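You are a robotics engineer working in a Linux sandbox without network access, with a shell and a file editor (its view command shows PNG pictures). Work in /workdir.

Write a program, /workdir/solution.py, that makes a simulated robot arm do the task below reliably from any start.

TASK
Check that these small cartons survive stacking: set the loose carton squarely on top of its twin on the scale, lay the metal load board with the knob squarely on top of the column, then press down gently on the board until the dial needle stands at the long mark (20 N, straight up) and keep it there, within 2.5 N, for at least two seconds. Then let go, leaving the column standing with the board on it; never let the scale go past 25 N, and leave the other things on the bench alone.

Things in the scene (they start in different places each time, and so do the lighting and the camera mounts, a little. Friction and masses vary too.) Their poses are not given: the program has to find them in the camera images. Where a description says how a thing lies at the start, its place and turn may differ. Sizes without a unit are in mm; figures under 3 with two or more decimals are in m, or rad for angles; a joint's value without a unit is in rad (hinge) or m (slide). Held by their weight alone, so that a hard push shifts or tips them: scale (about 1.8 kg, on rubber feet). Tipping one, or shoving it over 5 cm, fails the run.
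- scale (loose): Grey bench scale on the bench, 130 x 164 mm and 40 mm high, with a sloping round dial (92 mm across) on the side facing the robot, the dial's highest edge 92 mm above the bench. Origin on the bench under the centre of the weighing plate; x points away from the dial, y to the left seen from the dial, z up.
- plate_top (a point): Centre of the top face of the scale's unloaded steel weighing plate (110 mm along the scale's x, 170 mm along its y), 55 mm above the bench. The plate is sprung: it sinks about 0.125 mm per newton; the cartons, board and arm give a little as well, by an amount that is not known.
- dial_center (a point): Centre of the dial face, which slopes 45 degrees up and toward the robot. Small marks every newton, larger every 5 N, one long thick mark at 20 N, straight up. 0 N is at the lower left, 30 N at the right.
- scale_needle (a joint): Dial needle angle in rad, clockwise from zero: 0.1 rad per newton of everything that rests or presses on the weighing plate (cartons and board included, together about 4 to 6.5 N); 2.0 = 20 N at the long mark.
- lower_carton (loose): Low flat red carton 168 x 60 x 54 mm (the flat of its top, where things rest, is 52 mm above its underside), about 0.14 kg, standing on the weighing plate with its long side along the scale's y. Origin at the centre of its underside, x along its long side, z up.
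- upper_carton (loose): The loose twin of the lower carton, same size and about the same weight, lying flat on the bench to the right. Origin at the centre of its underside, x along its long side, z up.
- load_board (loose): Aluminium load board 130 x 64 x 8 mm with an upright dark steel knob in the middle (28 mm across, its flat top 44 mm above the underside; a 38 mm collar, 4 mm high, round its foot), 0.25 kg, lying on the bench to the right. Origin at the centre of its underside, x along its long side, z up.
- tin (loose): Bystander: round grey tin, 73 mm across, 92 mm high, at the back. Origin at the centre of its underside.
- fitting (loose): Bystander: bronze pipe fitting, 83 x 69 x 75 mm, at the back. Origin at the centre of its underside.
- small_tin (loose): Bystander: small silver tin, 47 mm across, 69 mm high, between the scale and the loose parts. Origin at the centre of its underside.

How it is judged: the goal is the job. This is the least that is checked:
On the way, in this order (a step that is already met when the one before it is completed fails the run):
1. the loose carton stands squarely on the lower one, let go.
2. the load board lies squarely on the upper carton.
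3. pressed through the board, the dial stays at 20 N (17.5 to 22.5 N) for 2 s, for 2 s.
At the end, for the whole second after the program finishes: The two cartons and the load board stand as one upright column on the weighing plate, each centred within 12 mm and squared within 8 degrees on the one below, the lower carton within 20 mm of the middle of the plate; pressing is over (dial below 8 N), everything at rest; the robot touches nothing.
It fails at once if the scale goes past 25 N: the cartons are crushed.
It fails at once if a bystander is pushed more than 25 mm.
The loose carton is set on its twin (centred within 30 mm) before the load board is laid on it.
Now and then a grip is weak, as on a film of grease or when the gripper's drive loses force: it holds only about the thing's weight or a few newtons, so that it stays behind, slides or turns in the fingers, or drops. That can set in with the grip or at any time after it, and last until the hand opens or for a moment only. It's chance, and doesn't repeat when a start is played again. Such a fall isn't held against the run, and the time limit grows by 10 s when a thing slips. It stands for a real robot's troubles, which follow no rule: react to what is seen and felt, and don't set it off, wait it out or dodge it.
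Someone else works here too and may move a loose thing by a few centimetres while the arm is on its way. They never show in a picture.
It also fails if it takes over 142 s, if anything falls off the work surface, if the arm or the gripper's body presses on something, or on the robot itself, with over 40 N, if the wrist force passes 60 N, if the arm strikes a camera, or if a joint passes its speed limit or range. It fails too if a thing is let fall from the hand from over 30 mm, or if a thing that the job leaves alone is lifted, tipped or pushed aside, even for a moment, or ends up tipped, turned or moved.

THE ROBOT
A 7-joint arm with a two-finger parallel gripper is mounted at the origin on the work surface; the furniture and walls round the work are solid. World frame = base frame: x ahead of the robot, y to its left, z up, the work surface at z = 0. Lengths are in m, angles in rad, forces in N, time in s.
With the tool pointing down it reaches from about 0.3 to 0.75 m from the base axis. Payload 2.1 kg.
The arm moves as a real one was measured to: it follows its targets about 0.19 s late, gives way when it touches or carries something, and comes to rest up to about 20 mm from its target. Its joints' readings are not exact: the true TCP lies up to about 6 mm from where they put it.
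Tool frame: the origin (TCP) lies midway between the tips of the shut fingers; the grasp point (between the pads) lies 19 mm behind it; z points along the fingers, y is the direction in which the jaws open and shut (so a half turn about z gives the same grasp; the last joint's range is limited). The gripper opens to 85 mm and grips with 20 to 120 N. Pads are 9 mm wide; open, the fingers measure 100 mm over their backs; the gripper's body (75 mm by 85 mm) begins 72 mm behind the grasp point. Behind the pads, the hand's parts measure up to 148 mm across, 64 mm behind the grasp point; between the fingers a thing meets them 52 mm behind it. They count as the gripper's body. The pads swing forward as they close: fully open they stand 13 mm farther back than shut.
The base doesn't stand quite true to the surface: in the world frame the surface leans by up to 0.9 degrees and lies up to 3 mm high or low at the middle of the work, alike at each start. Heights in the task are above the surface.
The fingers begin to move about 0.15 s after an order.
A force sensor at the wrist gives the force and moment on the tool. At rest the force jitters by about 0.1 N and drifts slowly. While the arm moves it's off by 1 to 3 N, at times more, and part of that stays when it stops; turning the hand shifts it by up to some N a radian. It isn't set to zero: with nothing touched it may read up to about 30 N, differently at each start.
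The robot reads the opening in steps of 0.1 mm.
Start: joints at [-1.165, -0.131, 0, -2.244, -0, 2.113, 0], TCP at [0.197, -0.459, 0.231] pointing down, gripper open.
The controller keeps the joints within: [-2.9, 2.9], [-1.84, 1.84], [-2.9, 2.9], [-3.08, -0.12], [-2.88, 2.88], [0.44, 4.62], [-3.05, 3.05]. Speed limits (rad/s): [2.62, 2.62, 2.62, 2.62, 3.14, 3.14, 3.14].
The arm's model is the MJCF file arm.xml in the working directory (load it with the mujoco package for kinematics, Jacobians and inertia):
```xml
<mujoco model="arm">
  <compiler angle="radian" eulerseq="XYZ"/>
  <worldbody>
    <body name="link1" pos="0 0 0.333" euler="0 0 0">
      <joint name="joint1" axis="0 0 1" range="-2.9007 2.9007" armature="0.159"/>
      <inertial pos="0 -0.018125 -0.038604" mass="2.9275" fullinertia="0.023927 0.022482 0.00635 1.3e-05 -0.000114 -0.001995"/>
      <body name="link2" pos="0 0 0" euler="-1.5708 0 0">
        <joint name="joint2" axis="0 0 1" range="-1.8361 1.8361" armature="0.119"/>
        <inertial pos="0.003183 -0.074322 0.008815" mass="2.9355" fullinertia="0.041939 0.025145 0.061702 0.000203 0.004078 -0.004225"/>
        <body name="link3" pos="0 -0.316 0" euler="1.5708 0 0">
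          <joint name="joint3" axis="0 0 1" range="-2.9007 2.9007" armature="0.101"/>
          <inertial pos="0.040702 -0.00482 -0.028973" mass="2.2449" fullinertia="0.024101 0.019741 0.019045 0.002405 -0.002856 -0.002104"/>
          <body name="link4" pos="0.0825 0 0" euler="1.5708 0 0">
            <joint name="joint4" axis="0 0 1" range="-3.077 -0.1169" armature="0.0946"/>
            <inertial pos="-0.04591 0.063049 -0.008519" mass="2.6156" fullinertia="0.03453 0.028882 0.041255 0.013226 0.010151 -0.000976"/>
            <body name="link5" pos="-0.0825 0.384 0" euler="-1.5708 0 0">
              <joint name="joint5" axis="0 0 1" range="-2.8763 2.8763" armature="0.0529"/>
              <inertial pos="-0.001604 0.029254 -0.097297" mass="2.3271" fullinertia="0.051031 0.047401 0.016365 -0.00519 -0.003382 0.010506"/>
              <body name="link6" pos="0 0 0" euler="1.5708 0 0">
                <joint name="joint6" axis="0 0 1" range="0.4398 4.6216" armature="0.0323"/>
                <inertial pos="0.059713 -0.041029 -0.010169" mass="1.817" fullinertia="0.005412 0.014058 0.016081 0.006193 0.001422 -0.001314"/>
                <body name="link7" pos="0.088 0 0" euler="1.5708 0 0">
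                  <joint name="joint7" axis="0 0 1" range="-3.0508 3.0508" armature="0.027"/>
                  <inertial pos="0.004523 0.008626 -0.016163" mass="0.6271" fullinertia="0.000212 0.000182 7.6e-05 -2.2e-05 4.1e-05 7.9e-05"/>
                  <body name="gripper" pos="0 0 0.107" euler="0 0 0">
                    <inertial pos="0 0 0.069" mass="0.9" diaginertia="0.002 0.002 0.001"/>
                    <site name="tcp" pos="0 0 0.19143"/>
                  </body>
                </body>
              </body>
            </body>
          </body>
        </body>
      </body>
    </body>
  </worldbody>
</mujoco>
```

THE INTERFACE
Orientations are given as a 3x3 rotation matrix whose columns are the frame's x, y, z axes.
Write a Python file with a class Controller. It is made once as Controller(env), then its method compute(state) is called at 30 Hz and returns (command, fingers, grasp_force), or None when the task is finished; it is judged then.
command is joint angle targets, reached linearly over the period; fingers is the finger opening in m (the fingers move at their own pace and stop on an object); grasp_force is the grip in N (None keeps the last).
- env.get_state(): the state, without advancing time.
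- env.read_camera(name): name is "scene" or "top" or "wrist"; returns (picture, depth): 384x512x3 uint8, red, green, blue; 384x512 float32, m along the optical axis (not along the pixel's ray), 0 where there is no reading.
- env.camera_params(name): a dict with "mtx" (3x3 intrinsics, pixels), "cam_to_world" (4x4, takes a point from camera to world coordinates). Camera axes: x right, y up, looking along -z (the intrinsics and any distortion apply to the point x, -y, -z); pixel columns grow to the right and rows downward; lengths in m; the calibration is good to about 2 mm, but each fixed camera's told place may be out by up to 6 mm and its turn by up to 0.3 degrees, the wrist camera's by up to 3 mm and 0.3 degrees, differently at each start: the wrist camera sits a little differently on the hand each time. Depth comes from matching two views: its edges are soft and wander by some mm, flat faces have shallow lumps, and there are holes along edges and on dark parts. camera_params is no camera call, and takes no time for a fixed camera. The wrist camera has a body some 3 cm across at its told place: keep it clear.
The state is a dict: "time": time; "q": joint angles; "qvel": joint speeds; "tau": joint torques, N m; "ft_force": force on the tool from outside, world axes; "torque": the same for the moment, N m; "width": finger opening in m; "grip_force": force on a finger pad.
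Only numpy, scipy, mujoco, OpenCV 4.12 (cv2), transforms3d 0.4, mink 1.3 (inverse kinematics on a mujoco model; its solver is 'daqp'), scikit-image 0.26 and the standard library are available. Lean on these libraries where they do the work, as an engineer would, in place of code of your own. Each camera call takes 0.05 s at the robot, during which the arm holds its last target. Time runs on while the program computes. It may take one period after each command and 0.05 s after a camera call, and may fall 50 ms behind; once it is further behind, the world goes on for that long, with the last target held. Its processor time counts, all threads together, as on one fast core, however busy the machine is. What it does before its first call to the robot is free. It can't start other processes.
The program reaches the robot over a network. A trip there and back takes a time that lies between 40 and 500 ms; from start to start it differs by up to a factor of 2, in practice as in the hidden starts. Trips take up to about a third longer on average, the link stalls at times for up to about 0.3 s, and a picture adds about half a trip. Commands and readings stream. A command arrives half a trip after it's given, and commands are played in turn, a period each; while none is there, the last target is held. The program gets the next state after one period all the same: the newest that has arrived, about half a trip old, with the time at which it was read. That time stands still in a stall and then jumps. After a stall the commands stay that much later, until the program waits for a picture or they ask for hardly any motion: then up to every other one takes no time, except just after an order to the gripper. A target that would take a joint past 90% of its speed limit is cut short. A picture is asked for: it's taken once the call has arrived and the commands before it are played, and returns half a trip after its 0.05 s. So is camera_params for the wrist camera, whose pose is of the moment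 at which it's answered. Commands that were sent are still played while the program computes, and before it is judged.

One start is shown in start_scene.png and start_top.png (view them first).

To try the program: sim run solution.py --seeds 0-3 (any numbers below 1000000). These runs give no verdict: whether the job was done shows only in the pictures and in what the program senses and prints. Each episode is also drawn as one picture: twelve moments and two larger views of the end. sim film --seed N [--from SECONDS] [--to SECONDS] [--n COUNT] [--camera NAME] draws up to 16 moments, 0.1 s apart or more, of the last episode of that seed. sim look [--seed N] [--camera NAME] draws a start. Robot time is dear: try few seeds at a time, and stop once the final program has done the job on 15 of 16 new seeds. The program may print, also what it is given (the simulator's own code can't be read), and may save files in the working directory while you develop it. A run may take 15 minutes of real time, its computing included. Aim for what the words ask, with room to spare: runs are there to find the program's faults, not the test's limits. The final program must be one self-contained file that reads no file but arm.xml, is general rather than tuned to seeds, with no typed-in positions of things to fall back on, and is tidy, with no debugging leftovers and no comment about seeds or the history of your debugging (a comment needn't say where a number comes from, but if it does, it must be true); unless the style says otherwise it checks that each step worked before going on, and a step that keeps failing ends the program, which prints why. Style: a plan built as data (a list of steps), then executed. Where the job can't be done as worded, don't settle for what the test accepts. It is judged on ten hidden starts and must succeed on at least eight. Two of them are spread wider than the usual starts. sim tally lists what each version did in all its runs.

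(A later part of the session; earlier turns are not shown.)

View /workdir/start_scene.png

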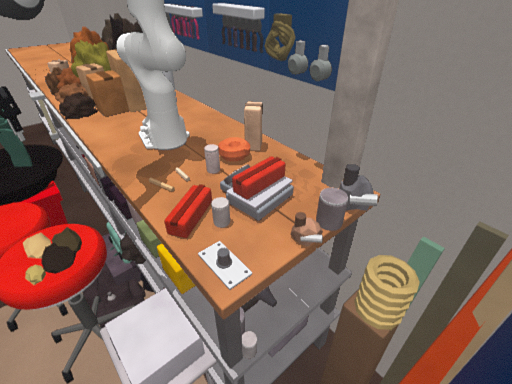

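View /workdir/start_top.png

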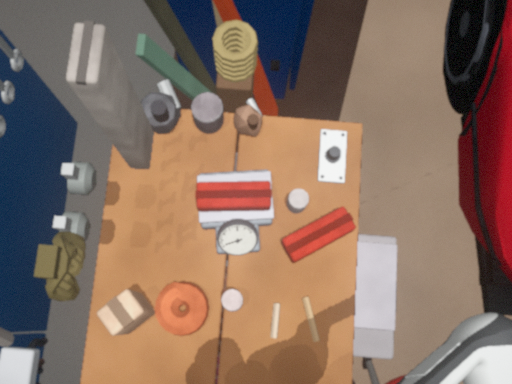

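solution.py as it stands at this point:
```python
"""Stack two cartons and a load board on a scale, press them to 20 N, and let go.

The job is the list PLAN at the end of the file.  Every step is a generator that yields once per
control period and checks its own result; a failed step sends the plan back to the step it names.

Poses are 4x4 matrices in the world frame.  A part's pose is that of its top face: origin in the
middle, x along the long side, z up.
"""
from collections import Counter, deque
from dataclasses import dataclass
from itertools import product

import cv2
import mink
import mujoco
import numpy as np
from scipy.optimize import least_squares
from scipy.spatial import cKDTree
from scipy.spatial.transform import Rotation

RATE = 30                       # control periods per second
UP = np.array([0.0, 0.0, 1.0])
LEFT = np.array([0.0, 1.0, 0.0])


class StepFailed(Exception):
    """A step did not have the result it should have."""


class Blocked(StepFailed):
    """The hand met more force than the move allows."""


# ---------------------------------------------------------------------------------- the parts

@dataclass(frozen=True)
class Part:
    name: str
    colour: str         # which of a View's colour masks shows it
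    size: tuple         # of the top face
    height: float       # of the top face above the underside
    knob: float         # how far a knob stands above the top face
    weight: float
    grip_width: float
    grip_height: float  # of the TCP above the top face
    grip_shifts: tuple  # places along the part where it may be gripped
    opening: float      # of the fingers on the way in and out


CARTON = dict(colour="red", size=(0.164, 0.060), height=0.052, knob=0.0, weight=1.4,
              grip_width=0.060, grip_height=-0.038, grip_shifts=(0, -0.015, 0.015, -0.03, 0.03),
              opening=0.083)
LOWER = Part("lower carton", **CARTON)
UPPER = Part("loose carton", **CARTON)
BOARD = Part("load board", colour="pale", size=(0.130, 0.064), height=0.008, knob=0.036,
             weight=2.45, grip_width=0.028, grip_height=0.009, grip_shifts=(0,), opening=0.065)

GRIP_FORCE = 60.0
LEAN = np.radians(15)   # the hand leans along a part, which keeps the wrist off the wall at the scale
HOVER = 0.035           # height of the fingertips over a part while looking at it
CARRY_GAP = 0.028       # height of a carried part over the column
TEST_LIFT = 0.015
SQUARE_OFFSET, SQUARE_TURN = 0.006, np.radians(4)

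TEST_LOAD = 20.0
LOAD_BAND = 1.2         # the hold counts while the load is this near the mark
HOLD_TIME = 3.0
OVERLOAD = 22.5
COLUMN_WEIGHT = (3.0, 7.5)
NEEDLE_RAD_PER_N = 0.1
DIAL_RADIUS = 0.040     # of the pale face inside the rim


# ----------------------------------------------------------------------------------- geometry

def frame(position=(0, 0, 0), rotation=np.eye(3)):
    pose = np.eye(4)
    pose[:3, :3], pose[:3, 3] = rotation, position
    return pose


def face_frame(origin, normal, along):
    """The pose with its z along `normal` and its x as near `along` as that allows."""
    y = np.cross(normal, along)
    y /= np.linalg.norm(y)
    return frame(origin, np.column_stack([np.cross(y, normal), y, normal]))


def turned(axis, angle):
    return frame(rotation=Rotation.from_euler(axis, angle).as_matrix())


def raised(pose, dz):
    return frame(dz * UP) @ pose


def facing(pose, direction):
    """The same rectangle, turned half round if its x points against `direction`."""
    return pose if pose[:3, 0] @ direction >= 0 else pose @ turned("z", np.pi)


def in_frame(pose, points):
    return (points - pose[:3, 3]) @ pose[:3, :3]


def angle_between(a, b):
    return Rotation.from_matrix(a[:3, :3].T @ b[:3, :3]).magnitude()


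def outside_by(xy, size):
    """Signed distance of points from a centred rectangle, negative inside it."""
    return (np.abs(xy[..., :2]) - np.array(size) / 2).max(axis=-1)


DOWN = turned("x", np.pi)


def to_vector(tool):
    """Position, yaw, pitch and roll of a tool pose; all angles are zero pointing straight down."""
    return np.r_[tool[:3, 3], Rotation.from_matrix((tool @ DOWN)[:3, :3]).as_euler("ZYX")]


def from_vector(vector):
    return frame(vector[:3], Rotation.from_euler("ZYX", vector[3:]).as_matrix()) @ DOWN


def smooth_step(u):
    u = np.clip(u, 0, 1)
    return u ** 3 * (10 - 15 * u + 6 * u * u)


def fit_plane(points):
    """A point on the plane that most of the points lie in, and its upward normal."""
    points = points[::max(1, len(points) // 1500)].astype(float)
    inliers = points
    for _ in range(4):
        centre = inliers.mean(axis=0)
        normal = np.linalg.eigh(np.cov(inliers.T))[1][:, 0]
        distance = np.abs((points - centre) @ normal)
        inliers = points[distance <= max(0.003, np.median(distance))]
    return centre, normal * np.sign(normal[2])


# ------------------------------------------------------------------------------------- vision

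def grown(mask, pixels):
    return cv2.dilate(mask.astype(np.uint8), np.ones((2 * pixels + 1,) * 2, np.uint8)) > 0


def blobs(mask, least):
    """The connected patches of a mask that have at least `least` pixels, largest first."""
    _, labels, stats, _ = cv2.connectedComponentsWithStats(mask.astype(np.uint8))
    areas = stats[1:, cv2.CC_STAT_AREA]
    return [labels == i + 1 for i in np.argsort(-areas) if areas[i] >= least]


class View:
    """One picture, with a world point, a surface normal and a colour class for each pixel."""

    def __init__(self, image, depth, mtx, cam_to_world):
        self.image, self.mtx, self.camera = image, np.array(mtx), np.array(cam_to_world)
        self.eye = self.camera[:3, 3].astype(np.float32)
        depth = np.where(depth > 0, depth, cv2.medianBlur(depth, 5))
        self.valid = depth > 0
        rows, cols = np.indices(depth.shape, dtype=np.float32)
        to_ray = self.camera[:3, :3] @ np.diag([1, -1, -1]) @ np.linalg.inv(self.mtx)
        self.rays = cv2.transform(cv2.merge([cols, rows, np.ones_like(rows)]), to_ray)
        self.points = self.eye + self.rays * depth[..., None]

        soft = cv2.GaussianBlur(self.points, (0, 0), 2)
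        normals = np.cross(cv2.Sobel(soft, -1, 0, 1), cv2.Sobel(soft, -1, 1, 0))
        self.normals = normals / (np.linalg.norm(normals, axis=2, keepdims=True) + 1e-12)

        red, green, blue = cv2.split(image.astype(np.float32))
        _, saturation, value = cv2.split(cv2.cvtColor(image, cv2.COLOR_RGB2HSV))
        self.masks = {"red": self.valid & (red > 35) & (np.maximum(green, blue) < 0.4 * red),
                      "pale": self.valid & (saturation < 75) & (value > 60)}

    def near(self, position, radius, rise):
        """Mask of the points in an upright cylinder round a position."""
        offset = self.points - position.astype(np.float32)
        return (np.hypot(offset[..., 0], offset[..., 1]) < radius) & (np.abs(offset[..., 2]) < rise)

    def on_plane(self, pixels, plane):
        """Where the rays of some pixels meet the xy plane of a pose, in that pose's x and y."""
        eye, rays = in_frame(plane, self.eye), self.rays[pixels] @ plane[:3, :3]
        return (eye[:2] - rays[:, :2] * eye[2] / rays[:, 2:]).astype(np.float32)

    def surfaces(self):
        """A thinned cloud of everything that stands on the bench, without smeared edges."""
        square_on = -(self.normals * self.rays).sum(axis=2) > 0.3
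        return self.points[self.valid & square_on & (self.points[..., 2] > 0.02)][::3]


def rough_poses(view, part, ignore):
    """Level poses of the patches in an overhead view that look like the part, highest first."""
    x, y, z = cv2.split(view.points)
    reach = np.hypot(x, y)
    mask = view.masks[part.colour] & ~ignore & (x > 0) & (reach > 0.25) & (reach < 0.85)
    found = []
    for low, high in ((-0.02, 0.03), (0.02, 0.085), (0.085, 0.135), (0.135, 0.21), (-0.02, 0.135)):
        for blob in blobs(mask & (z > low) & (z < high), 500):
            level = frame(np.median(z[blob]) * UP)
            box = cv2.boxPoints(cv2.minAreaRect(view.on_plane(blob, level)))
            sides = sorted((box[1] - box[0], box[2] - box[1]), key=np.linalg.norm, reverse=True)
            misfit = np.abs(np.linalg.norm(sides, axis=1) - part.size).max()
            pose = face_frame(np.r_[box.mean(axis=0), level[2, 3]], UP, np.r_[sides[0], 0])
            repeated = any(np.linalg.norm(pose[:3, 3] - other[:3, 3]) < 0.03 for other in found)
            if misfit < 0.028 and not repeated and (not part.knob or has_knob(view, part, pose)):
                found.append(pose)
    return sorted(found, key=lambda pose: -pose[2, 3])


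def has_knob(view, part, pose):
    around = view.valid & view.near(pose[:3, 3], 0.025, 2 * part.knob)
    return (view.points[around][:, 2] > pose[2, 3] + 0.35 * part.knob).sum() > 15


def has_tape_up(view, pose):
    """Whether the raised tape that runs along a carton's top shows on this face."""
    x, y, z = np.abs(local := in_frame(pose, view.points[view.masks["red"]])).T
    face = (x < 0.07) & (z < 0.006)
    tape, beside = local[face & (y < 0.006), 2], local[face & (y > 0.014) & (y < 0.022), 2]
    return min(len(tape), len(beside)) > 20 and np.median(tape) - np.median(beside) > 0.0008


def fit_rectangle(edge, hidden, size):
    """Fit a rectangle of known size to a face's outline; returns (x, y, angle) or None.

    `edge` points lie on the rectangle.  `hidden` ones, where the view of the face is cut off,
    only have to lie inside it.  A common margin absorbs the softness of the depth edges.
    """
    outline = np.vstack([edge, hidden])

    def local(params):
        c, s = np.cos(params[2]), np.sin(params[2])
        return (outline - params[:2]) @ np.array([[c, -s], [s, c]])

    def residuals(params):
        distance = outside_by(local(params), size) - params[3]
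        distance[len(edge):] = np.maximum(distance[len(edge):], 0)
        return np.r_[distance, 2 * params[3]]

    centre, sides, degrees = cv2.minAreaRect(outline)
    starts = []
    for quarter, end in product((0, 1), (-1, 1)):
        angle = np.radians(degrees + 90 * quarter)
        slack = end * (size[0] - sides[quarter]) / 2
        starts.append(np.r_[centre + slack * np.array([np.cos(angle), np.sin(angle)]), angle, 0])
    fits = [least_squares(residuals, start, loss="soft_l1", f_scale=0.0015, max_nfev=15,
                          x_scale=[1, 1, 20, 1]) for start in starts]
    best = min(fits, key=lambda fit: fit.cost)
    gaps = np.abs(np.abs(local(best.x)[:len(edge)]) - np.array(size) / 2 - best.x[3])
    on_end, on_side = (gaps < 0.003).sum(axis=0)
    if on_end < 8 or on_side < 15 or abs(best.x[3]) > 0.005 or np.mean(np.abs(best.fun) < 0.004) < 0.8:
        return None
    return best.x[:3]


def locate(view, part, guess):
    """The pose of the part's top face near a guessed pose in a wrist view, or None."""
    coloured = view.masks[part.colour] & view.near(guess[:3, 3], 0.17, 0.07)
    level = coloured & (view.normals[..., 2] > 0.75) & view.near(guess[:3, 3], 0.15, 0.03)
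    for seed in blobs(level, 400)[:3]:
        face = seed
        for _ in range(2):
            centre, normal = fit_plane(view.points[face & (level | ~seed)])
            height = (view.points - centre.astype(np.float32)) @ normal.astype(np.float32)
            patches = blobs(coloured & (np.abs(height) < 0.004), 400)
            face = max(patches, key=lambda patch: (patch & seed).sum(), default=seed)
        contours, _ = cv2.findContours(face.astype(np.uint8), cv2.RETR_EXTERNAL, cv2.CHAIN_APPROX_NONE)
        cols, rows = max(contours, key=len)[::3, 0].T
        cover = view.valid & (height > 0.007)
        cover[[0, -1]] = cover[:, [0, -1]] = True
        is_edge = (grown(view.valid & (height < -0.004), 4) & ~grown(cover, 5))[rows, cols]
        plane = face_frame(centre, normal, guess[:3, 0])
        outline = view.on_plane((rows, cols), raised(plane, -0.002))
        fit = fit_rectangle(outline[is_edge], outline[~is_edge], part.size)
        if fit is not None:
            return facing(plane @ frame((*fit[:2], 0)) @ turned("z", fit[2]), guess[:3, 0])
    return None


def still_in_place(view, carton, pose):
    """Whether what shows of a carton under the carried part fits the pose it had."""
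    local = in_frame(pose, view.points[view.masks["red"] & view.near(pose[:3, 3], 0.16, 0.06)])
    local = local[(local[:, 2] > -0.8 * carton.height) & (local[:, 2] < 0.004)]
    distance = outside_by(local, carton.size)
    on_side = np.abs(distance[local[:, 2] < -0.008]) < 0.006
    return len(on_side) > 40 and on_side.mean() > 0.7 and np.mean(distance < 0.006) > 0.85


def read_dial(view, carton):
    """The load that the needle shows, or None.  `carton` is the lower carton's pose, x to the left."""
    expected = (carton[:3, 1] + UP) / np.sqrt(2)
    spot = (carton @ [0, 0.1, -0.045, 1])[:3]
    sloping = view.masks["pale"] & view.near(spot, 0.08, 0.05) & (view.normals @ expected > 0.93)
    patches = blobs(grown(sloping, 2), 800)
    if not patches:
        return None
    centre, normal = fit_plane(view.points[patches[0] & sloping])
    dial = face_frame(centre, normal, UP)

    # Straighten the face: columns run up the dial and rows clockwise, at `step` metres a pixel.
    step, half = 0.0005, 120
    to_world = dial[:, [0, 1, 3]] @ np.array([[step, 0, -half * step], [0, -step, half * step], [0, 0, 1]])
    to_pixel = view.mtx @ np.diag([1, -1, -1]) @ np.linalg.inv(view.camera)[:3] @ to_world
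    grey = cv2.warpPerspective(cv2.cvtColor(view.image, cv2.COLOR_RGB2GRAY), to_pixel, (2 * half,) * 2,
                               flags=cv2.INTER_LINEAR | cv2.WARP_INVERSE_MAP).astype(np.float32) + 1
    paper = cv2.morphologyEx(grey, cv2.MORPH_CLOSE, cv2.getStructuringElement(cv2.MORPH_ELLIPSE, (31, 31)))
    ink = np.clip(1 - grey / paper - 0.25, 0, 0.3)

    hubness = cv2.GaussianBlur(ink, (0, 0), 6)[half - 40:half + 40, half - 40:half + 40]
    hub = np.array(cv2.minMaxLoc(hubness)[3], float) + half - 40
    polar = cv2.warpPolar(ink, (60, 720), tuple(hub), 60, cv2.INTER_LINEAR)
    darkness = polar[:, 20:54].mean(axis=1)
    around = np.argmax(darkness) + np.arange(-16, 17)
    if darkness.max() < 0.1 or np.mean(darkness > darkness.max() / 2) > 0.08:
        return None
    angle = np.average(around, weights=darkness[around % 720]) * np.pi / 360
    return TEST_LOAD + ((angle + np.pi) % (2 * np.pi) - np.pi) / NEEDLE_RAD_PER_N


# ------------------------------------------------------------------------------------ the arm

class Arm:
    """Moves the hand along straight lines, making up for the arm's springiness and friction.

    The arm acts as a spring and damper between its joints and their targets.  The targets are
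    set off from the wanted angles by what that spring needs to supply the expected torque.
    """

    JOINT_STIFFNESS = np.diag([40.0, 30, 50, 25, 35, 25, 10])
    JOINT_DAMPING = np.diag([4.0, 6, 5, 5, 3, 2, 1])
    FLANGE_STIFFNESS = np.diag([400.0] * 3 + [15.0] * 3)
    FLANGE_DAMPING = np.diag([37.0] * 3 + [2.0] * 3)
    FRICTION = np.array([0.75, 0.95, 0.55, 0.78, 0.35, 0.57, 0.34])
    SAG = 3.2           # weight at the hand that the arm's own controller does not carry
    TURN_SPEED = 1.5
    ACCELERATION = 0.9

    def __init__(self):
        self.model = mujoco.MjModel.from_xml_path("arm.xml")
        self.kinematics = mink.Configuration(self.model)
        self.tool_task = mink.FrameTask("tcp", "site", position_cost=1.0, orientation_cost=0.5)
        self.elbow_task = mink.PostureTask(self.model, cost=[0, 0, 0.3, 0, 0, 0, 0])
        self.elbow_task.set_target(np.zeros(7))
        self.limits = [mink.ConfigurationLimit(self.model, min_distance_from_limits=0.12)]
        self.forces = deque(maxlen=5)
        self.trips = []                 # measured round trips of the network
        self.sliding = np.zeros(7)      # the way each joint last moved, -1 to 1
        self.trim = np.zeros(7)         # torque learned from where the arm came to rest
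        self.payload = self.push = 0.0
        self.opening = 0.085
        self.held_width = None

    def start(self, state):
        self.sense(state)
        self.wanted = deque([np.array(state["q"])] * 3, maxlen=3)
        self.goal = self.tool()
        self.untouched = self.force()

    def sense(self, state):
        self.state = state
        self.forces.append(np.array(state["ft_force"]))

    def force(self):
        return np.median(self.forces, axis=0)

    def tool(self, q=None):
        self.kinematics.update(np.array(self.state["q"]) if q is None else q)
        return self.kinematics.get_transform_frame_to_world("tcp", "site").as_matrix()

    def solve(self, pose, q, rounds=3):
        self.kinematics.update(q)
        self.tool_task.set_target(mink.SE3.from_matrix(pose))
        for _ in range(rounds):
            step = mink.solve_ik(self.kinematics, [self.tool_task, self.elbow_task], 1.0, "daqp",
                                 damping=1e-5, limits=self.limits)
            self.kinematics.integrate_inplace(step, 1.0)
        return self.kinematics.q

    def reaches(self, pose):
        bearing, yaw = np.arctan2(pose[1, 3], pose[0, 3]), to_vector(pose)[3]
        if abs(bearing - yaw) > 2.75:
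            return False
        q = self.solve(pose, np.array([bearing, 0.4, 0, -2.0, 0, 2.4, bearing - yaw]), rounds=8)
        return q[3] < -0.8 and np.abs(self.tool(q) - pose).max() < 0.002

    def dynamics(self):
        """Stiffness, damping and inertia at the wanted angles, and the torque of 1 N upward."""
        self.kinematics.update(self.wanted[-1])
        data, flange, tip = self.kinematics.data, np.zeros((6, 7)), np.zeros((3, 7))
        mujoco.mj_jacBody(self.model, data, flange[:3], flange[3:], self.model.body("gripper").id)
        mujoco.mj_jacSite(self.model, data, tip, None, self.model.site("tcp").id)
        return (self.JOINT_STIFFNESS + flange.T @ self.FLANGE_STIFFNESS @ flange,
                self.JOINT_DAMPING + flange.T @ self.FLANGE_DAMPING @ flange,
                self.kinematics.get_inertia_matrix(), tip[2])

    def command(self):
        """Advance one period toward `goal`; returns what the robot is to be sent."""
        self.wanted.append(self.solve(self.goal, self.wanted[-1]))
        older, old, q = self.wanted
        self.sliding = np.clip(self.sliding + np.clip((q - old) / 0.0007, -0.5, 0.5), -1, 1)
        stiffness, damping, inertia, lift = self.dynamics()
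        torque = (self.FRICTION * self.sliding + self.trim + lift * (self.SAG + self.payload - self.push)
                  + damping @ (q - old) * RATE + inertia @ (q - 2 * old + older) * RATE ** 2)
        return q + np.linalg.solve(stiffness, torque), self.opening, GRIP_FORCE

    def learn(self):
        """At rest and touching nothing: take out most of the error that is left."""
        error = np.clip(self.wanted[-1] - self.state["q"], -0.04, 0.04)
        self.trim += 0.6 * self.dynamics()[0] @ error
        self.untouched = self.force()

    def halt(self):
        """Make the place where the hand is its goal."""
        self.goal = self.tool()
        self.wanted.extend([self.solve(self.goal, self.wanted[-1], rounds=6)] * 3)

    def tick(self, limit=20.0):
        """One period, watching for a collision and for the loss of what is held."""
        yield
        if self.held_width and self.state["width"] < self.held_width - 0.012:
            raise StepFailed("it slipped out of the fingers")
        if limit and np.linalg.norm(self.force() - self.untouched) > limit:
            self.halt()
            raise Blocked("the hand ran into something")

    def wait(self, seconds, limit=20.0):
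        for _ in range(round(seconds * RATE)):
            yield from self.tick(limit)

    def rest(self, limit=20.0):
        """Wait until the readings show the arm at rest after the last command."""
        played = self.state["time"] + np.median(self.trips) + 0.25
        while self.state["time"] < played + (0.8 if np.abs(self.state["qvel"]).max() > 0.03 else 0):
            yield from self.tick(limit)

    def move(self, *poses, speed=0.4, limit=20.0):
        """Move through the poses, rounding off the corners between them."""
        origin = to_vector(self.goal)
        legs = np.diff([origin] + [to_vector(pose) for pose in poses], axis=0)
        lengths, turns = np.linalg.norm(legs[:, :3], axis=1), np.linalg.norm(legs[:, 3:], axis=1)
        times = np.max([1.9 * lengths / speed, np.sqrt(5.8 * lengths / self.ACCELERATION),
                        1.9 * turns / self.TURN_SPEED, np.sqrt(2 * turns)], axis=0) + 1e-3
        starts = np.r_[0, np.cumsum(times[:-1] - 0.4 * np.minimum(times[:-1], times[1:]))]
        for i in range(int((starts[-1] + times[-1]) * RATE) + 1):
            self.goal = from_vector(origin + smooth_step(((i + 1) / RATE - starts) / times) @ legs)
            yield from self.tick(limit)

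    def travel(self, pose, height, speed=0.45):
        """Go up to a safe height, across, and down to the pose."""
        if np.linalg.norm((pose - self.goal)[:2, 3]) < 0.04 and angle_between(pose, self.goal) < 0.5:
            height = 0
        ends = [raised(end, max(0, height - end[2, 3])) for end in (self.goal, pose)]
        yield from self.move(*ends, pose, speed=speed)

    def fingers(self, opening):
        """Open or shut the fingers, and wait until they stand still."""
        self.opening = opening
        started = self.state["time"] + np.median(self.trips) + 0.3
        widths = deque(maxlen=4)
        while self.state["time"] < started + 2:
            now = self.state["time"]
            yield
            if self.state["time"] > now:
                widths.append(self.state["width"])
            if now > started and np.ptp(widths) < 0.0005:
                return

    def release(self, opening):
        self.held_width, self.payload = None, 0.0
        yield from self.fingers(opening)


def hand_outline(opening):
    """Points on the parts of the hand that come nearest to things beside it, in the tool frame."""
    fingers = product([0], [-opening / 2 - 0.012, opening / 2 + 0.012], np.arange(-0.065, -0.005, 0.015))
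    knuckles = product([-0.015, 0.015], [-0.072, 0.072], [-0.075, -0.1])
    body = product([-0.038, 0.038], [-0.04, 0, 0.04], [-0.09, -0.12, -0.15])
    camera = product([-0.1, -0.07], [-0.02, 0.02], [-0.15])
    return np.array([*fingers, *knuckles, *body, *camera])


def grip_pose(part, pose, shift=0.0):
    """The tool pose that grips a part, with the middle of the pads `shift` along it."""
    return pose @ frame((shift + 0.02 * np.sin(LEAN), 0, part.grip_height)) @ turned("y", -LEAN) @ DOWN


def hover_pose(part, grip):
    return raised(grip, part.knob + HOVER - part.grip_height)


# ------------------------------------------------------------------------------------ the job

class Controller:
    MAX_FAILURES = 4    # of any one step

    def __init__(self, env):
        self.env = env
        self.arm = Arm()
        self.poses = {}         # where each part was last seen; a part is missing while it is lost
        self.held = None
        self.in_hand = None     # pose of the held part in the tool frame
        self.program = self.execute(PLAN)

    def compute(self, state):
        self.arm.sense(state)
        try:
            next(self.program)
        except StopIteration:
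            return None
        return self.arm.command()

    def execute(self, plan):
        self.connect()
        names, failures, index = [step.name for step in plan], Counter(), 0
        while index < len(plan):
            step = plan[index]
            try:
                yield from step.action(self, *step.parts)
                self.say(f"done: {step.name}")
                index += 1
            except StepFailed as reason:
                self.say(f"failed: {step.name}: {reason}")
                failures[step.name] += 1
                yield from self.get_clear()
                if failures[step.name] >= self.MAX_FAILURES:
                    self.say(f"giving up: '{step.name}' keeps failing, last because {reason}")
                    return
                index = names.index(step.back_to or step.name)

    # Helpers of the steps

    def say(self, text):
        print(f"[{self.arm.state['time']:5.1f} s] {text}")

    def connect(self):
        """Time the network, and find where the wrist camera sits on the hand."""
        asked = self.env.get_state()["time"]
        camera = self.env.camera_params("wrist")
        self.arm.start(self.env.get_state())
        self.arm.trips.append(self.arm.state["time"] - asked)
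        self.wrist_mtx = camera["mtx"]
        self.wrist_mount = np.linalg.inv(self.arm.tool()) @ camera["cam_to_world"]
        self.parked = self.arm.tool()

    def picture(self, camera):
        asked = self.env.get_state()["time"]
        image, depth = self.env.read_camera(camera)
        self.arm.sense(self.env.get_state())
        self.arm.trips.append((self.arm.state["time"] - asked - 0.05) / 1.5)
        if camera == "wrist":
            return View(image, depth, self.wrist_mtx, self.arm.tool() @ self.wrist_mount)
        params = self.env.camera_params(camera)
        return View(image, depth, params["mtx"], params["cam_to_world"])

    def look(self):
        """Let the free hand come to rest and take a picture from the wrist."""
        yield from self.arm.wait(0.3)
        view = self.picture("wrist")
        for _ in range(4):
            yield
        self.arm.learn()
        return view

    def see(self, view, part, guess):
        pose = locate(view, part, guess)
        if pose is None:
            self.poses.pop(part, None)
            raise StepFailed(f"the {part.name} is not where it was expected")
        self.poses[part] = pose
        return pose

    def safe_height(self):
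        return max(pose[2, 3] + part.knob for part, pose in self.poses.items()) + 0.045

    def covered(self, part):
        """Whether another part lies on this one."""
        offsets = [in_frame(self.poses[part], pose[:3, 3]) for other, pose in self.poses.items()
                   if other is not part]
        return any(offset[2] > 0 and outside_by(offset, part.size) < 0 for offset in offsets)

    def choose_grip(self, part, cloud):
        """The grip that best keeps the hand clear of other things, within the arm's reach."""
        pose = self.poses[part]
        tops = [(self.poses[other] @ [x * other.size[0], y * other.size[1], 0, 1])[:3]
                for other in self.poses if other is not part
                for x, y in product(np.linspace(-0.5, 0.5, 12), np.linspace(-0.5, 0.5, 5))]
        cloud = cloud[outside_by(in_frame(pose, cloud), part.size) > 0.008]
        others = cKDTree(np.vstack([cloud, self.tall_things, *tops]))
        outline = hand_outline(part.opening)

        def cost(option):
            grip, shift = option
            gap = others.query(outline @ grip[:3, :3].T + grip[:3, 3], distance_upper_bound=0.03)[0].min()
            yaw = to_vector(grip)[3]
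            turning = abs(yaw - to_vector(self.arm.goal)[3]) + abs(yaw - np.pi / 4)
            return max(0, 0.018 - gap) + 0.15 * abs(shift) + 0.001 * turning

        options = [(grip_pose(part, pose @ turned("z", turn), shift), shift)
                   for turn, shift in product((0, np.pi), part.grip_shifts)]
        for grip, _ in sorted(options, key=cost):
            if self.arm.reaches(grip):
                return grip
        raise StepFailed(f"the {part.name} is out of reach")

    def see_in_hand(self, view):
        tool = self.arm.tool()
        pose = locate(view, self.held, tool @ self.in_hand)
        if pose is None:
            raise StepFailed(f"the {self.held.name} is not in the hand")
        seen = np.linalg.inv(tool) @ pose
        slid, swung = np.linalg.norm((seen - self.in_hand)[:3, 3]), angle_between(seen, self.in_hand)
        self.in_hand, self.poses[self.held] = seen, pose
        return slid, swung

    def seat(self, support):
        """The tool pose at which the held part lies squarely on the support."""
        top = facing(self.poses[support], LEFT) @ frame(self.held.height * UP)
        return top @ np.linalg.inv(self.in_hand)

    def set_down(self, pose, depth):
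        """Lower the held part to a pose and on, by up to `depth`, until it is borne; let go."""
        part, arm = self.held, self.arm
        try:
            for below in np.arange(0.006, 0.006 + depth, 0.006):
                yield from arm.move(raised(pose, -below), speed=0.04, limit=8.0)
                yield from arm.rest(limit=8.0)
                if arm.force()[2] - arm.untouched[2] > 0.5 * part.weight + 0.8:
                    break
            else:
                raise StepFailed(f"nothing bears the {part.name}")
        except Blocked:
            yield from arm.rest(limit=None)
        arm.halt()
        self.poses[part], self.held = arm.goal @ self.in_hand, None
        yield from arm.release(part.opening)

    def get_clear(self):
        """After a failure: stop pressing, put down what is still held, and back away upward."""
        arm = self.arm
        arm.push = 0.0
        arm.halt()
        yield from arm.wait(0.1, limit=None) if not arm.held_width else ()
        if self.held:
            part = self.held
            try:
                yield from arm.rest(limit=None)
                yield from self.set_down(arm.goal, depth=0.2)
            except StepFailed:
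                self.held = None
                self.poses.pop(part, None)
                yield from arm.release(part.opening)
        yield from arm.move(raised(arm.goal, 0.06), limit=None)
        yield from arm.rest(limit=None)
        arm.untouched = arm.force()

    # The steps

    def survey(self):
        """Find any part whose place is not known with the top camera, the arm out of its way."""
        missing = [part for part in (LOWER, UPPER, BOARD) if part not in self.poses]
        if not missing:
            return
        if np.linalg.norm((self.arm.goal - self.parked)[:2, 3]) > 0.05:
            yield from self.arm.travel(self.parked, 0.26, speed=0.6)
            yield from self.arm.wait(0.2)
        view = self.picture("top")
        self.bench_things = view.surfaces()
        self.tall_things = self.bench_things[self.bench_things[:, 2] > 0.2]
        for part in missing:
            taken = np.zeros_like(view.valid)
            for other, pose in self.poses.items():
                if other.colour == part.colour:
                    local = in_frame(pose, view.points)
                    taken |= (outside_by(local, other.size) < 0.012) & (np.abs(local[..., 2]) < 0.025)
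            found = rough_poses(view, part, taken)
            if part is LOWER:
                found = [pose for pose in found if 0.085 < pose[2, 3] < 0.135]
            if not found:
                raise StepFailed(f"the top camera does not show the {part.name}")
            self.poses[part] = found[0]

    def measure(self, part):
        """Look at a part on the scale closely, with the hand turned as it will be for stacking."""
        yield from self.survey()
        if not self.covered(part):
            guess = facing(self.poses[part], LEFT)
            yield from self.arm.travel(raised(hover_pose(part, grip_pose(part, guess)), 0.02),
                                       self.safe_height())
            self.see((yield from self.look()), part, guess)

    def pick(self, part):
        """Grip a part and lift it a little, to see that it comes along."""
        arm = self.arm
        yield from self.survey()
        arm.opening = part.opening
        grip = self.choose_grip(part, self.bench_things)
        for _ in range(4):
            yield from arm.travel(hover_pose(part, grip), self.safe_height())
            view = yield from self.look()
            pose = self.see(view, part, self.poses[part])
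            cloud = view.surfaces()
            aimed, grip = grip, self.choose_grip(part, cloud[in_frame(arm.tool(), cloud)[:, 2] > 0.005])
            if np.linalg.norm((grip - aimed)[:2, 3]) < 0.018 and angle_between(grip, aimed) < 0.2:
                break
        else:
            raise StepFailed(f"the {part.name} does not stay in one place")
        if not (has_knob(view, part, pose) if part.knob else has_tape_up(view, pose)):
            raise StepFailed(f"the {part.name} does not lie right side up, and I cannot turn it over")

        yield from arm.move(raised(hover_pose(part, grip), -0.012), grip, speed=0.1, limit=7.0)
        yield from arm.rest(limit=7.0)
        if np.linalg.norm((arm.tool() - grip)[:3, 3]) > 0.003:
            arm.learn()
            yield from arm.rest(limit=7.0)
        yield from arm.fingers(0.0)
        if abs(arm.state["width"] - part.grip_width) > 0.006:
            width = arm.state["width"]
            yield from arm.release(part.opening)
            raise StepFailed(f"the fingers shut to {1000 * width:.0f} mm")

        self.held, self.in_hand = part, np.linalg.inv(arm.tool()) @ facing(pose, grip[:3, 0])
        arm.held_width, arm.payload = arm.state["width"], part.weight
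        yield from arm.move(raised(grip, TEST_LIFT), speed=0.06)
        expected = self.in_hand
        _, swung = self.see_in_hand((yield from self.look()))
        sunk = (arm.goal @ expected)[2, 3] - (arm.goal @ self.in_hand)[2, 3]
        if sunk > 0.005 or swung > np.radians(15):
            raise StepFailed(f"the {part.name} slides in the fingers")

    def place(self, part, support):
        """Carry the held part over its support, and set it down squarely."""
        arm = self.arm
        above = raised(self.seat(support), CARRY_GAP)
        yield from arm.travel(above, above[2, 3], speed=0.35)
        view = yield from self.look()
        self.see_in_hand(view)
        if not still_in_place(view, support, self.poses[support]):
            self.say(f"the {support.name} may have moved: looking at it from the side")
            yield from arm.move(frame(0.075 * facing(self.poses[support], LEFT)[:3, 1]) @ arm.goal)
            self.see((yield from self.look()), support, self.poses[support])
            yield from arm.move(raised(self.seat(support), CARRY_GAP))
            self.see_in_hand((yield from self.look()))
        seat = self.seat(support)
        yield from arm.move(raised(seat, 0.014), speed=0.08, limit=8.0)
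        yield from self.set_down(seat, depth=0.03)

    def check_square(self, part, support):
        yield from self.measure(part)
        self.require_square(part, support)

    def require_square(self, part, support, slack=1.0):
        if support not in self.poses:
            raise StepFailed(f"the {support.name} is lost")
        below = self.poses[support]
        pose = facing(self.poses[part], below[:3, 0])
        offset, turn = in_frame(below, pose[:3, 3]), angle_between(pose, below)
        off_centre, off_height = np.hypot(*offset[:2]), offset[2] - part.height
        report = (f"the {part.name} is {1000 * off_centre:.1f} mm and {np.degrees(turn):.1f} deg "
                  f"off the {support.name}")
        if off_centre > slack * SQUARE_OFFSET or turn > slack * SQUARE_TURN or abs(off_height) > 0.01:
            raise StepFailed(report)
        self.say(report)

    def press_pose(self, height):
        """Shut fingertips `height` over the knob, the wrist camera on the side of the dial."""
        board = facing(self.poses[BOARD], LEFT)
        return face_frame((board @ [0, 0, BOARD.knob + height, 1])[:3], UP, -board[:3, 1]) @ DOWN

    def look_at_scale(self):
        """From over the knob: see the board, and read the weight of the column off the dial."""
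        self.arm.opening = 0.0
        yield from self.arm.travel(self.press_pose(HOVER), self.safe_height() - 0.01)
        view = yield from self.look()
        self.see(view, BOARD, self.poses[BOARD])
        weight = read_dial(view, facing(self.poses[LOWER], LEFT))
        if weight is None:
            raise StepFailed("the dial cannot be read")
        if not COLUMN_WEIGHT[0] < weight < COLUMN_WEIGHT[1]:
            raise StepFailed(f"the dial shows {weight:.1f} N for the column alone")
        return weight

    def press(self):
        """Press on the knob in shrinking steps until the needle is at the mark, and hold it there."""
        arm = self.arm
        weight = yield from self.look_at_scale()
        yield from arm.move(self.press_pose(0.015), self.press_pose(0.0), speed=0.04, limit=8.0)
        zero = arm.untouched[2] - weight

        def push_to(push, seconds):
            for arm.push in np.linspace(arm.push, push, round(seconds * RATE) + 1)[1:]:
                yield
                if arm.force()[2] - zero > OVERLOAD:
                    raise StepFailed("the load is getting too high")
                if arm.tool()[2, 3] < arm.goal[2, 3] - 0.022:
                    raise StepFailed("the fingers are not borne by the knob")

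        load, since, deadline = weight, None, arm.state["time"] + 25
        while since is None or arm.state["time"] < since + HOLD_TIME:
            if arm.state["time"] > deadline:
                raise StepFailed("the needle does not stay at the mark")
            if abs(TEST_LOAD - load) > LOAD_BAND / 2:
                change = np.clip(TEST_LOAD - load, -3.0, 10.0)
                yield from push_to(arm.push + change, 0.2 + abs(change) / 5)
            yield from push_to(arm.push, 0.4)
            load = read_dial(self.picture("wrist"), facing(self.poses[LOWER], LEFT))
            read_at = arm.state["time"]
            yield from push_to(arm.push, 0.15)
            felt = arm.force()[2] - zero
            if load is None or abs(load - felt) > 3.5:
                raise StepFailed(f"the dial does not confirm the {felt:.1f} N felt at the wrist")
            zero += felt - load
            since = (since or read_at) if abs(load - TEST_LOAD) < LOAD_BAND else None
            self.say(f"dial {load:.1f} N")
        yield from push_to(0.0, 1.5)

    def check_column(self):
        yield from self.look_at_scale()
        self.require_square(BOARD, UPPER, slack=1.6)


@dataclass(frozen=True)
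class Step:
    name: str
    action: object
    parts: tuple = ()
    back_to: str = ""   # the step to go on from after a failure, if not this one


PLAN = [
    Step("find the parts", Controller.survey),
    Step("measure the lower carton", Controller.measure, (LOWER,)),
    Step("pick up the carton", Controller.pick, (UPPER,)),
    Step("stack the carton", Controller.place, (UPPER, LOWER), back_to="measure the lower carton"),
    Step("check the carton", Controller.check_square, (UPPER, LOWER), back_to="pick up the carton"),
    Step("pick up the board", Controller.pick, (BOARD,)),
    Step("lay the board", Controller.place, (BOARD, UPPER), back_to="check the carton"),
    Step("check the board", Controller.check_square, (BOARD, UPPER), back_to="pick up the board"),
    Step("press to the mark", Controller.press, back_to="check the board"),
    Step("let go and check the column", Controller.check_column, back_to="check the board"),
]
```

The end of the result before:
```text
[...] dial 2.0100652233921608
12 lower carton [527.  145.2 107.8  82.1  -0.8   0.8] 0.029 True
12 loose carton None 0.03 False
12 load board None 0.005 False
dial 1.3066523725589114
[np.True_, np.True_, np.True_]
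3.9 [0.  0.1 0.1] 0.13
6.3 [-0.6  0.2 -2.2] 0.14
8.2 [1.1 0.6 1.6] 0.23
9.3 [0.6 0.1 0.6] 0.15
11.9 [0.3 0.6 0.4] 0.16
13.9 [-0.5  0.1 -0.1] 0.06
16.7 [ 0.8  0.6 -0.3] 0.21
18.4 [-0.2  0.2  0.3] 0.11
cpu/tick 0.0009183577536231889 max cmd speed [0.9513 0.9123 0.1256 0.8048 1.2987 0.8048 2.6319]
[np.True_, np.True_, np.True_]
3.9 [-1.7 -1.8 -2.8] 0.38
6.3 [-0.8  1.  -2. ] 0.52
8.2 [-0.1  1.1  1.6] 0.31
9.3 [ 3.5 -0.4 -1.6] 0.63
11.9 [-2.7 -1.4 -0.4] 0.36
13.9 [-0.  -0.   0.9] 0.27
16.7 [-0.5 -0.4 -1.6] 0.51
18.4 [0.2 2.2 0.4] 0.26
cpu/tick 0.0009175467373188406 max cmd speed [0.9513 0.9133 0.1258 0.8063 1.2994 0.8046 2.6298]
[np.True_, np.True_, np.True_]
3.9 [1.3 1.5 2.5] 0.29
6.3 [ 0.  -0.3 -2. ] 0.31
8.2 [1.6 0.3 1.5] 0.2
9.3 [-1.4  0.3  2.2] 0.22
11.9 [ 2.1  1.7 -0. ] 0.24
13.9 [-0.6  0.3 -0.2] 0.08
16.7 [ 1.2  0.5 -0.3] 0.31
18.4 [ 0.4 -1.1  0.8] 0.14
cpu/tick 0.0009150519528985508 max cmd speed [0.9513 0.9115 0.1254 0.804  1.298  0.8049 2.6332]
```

```bash
cd /workdir; python - <<'EOF'
s=open('solution.py').read()
s=s.replace("""    mask = view.masks[part.colour] & ~ignore & (x > 0) & (reach > 0.25) & (reach < 0.85)
""","""    mask = view.masks[part.colour] & ~ignore & (x > 0) & (reach > 0.25) & (reach < 0.85)
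""")
s=s.replace("""            if misfit < 0.028 and not repeated and (not part.knob or has_knob(view, part, pose)):
""","""            lying = np.median(view.normals[blob, 2]) > 0.7
            if misfit < 0.028 and lying and not repeated and (not part.knob or has_knob(view, part, pose)):
""")
s=s.replace("""            centre, normal = fit_plane(view.points[face & (level | ~seed)])
""","""            depth_in = cv2.distanceTransform(face.astype(np.uint8), cv2.DIST_L2, 3)
            centre, normal = fit_plane(view.points[depth_in > 0.25 * depth_in.max()])
""")
open('solution.py','w').write(s)
EOF
sed -i '/^# arm against/,$d' t1.py; python t1.py
```

```text
0.02563791000000004
0.030646764000000104
[514.4 156.4 104.   83.2   0.    0. ]
[437.6 -78.7  47.9  28.2   0.    0. ]
[649.3 -50.4   6.1 -54.2   0.    0. ]
3 lower carton [529.3 137.1 105.8  81.9  -1.1   0.9] 0.025 True
3 loose carton [446.9 -95.8  53.5  27.4  -0.4   0.7] 0.024 True
3 load board [657.5 -69.7  10.3 -55.6  -0.3   0.9] 0.026 True
dial 1.3305237215961263
4 lower carton None 0.03 False
4 loose carton [447.2 -94.3  53.   27.2  -0.3   0.6] 0.027 True
4 load board None 0.029 False
dial None
5 lower carton [525.4 140.  108.9  81.3  -2.9   0.9] 0.028 True
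5 loose carton [442.2 -91.6  55.6  27.5  -1.6   2.4] 0.027 True
5 load board [654.7 -68.9  14.  -56.2  -1.9   1.4] 0.026 True
dial 1.1076787144054023
8 lower carton [526.4 142.4 108.2  81.9  -1.7   0.8] 0.028 True
8 loose carton [443.9 -88.7  54.9  27.   -1.2   1.7] 0.028 True
8 load board [654.6 -66.5  12.7 -56.   -1.2   0.8] 0.027 True
dial 1.3310531104417507
9 lower carton [528.  141.8 108.8  81.8  -4.6   1. ] 0.031 True
9 loose carton [445.  -89.8  54.7  27.2  -0.7   0.5] 0.03 True
9 load board [656.5 -64.7  12.5 -55.6  -0.6   0.8] 0.024 True
dial 2.0100652233921608
12 lower carton [527.1 145.2 108.1  82.   -0.5   0.8] 0.027 True
12 loose carton None 0.029 False
12 load board [653.7 -64.1  12.8 -55.5  -0.8   0.8] 0.027 True
dial 1.3066523725589114
```

```bash
cd /workdir; python - <<'EOF'
s=open('solution.py').read()
s=s.replace("""            depth_in = cv2.distanceTransform(face.astype(np.uint8), cv2.DIST_L2, 3)
            centre, normal = fit_plane(view.points[depth_in > 0.25 * depth_in.max()])
""","""            centre, normal = fit_plane(view.points[face])
""")
s=s.replace("""            return facing(plane @ frame((*fit[:2], 0)) @ turned("z", fit[2]), guess[:3, 0])
""","""            pose = plane @ frame((*fit[:2], 0)) @ turned("z", fit[2])
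            return facing(on_flats(pose, view.points[face], part), guess[:3, 0])
""")
s=s.replace('''def locate(view''','''def on_flats(pose, points, part):
    """Refine a face's tilt and height on the flat strips between its middle and its edges."""
    local = in_frame(pose, points)
    flats = (outside_by(local, part.size) < -0.007) & (np.abs(local[:, 1]) > 0.013)
    if min((flats & (local[:, 1] * side > 0)).sum() for side in (-1, 1)) < 50:
        return pose
    centre, normal = fit_plane(points[flats])
    return face_frame(pose[:3, 3] + normal * (normal @ (centre - pose[:3, 3])), normal, pose[:3, 0])


def locate(view''')
s=s.replace("""        top = facing(self.poses[support], LEFT) @ frame(self.held.height * UP)
        return top @""","""        top = raised(levelled(facing(self.poses[support], LEFT)), self.held.height)
        return top @""")
s=s.replace('''def in_frame(''','''def levelled(pose):
    return face_frame(pose[:3, 3], UP, pose[:3, 0])


def in_frame(''')
s=s.replace("""        below = self.poses[support]
""","""        below = levelled(self.poses[support])
""")
s=s.replace("""        offset, turn = in_frame(below, pose[:3, 3]), angle_between(pose, below)
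""","""        offset, turn = in_frame(below, pose[:3, 3]), angle_between(levelled(pose), below)
""")
s=s.replace("""        yield from arm.wait(0.1, limit=None) if not arm.held_width else ()
""","")
open('solution.py','w').write(s)
EOF
python t1.py
cat > mkdbg.py <<'EOF'
"""wraps solution.py with recording, for development runs"""
import sys
extra=open(sys.argv[1]).read() if len(sys.argv)>1 else ''
open('dbg.py','w').write(open('solution.py').read()+'''
import pickle as _pk, time as _tm
_C=Controller; _loc=locate
def _show(p): return None if p is None else np.r_[p[:3,3]*1000,np.degrees(np.arctan2(p[1,0],p[0,0])),np.degrees(p[:2,2])].round(1).tolist()
class Controller(_C):
    def __init__(s,env):
        super().__init__(env); s.log=[]; s.pics=[]; s.msgs=[]; s.fn='data/run_%d.pkl'%(_tm.time()*1000); rc=env.read_camera
    def say(s,t): s.msgs.append((s.arm.state['time'],t)); super().say(t)
    def picture(s,c):
        v=super().picture(c)
        d=((v.points-v.eye)@-v.camera[:3,2]).astype(np.float32)*v.valid
        s.pics.append((c,v.image,d,dict(mtx=v.mtx,cam_to_world=v.camera),s.arm.state,{k.name:p for k,p in s.poses.items()},s.arm.goal)); return v
    def see_in_hand(s,v):
        r=super().see_in_hand(v); s.say('  in hand: slid %.1f mm, swung %.1f deg'%(r[0]*1e3,np.degrees(r[1]))); return r
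    def compute(s,st):
        r=super().compute(st)
        if r is None: _pk.dump((s.log,s.pics,s.msgs),open(s.fn,'wb')); print(s.fn,'trip %.2f'%np.median(s.arm.trips),'trim',s.arm.trim.round(2))
        else: s.log.append((r,st,s.arm.goal,s.arm.push))
        return r
'''+extra)
EOF
python mkdbg.py; sim run dbg.py --seeds 1
```

```text
0.019746705000000087
0.0308988739999998
[514.4 156.4 104.   83.2   0.    0. ]
[437.6 -78.7  47.9  28.2   0.    0. ]
[649.3 -50.4   6.1 -54.2   0.    0. ]
3 lower carton [529.6 137.5 105.   82.1  -0.4   0.6] 0.026 True
3 loose carton [447.  -95.7  52.6  27.5  -0.3   0.7] 0.025 True
3 load board [658.  -70.4  10.5 -56.2  -0.1   0.8] 0.025 True
dial 1.3305237215961263
4 lower carton None 0.023 False
4 loose carton [446.9 -94.5  52.1  27.3  -0.4   0.8] 0.027 True
4 load board None 0.024 False
dial None
5 lower carton [525.8 140.  107.9  81.3  -1.    0.6] 0.025 True
5 loose carton [442.5 -92.1  54.6  27.5  -0.9   1.1] 0.027 True
5 load board [654.7 -69.4  14.4 -56.4  -1.9   1.9] 0.02 True
dial 1.1076787144054023
8 lower carton [526.4 142.6 107.3  82.   -0.8   0.7] 0.027 True
8 loose carton [443.8 -89.   53.9  27.   -0.8   0.9] 0.026 True
8 load board [654.9 -66.8  13.1 -56.3  -1.2   1.1] 0.024 True
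dial 1.3310531104417507
9 lower carton [528.3 141.9 107.4  82.   -0.7   0.5] 0.026 True
9 loose carton [445.  -89.7  53.8  27.2  -0.8   0.8] 0.023 True
9 load board [656.5 -64.8  12.7 -55.5  -0.6   0.7] 0.025 True
dial 2.0100652233921608
12 lower carton [527.  145.2 107.2  82.1  -0.8   0.8] 0.027 True
12 loose carton None 0.026 False
12 load board [653.8 -64.1  13.1 -55.5  -0.8   1.1] 0.023 True
dial 1.3066523725589114
seed 1: ran (49.76 s, 0.07 s of it while the program computed)
  peaks (forces smoothed over 0.04 s; joint_speed as a share of its limit): {'wrist_N': 14.65, 'joint_speed': 0.58}
  printed:
    [  0.6 s] done: find the parts
    [  4.9 s] done: measure the lower carton
    [ 11.6 s]   in hand: slid 2.7 mm, swung 0.1 deg
    [ 11.6 s] done: pick up the carton
    [ 14.4 s]   in hand: slid 0.2 mm, swung 0.1 deg
    [ 17.0 s] done: stack the carton
    [ 18.6 s] the loose carton is 1.7 mm and 0.0 deg off the lower carton
    [ 18.6 s] done: check the carton
    [ 25.2 s]   in hand: slid 0.7 mm, swung 0.1 deg
    [ 25.2 s] done: pick up the board
    [ 28.0 s]   in hand: slid 0.4 mm, swung 0.1 deg
    [ 30.7 s] done: lay the board
    [ 32.3 s] the load board is 1.1 mm and 0.2 deg off the loose carton
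    [ 32.3 s] done: check the board
    [ 39.9 s] dial 13.5 N
    [ 42.4 s] dial 19.7 N
    [ 43.3 s] dial 19.7 N
    [ 44.3 s] dial 19.6 N
    [ 45.3 s] dial 19.5 N
    [ 46.8 s] done: press to the mark
    [ 48.2 s] the load board is 1.1 mm and 0.3 deg off the loose carton
    [ 48.2 s] done: let go and check the column
    data/run_1799218124316.pkl trip 0.27 trim [ 0.23  0.05 -0.14  0.   -0.04  0.03  0.05]
seed 1 drawn, picture: /workdir/pics/film_2_1.png
1 run
```

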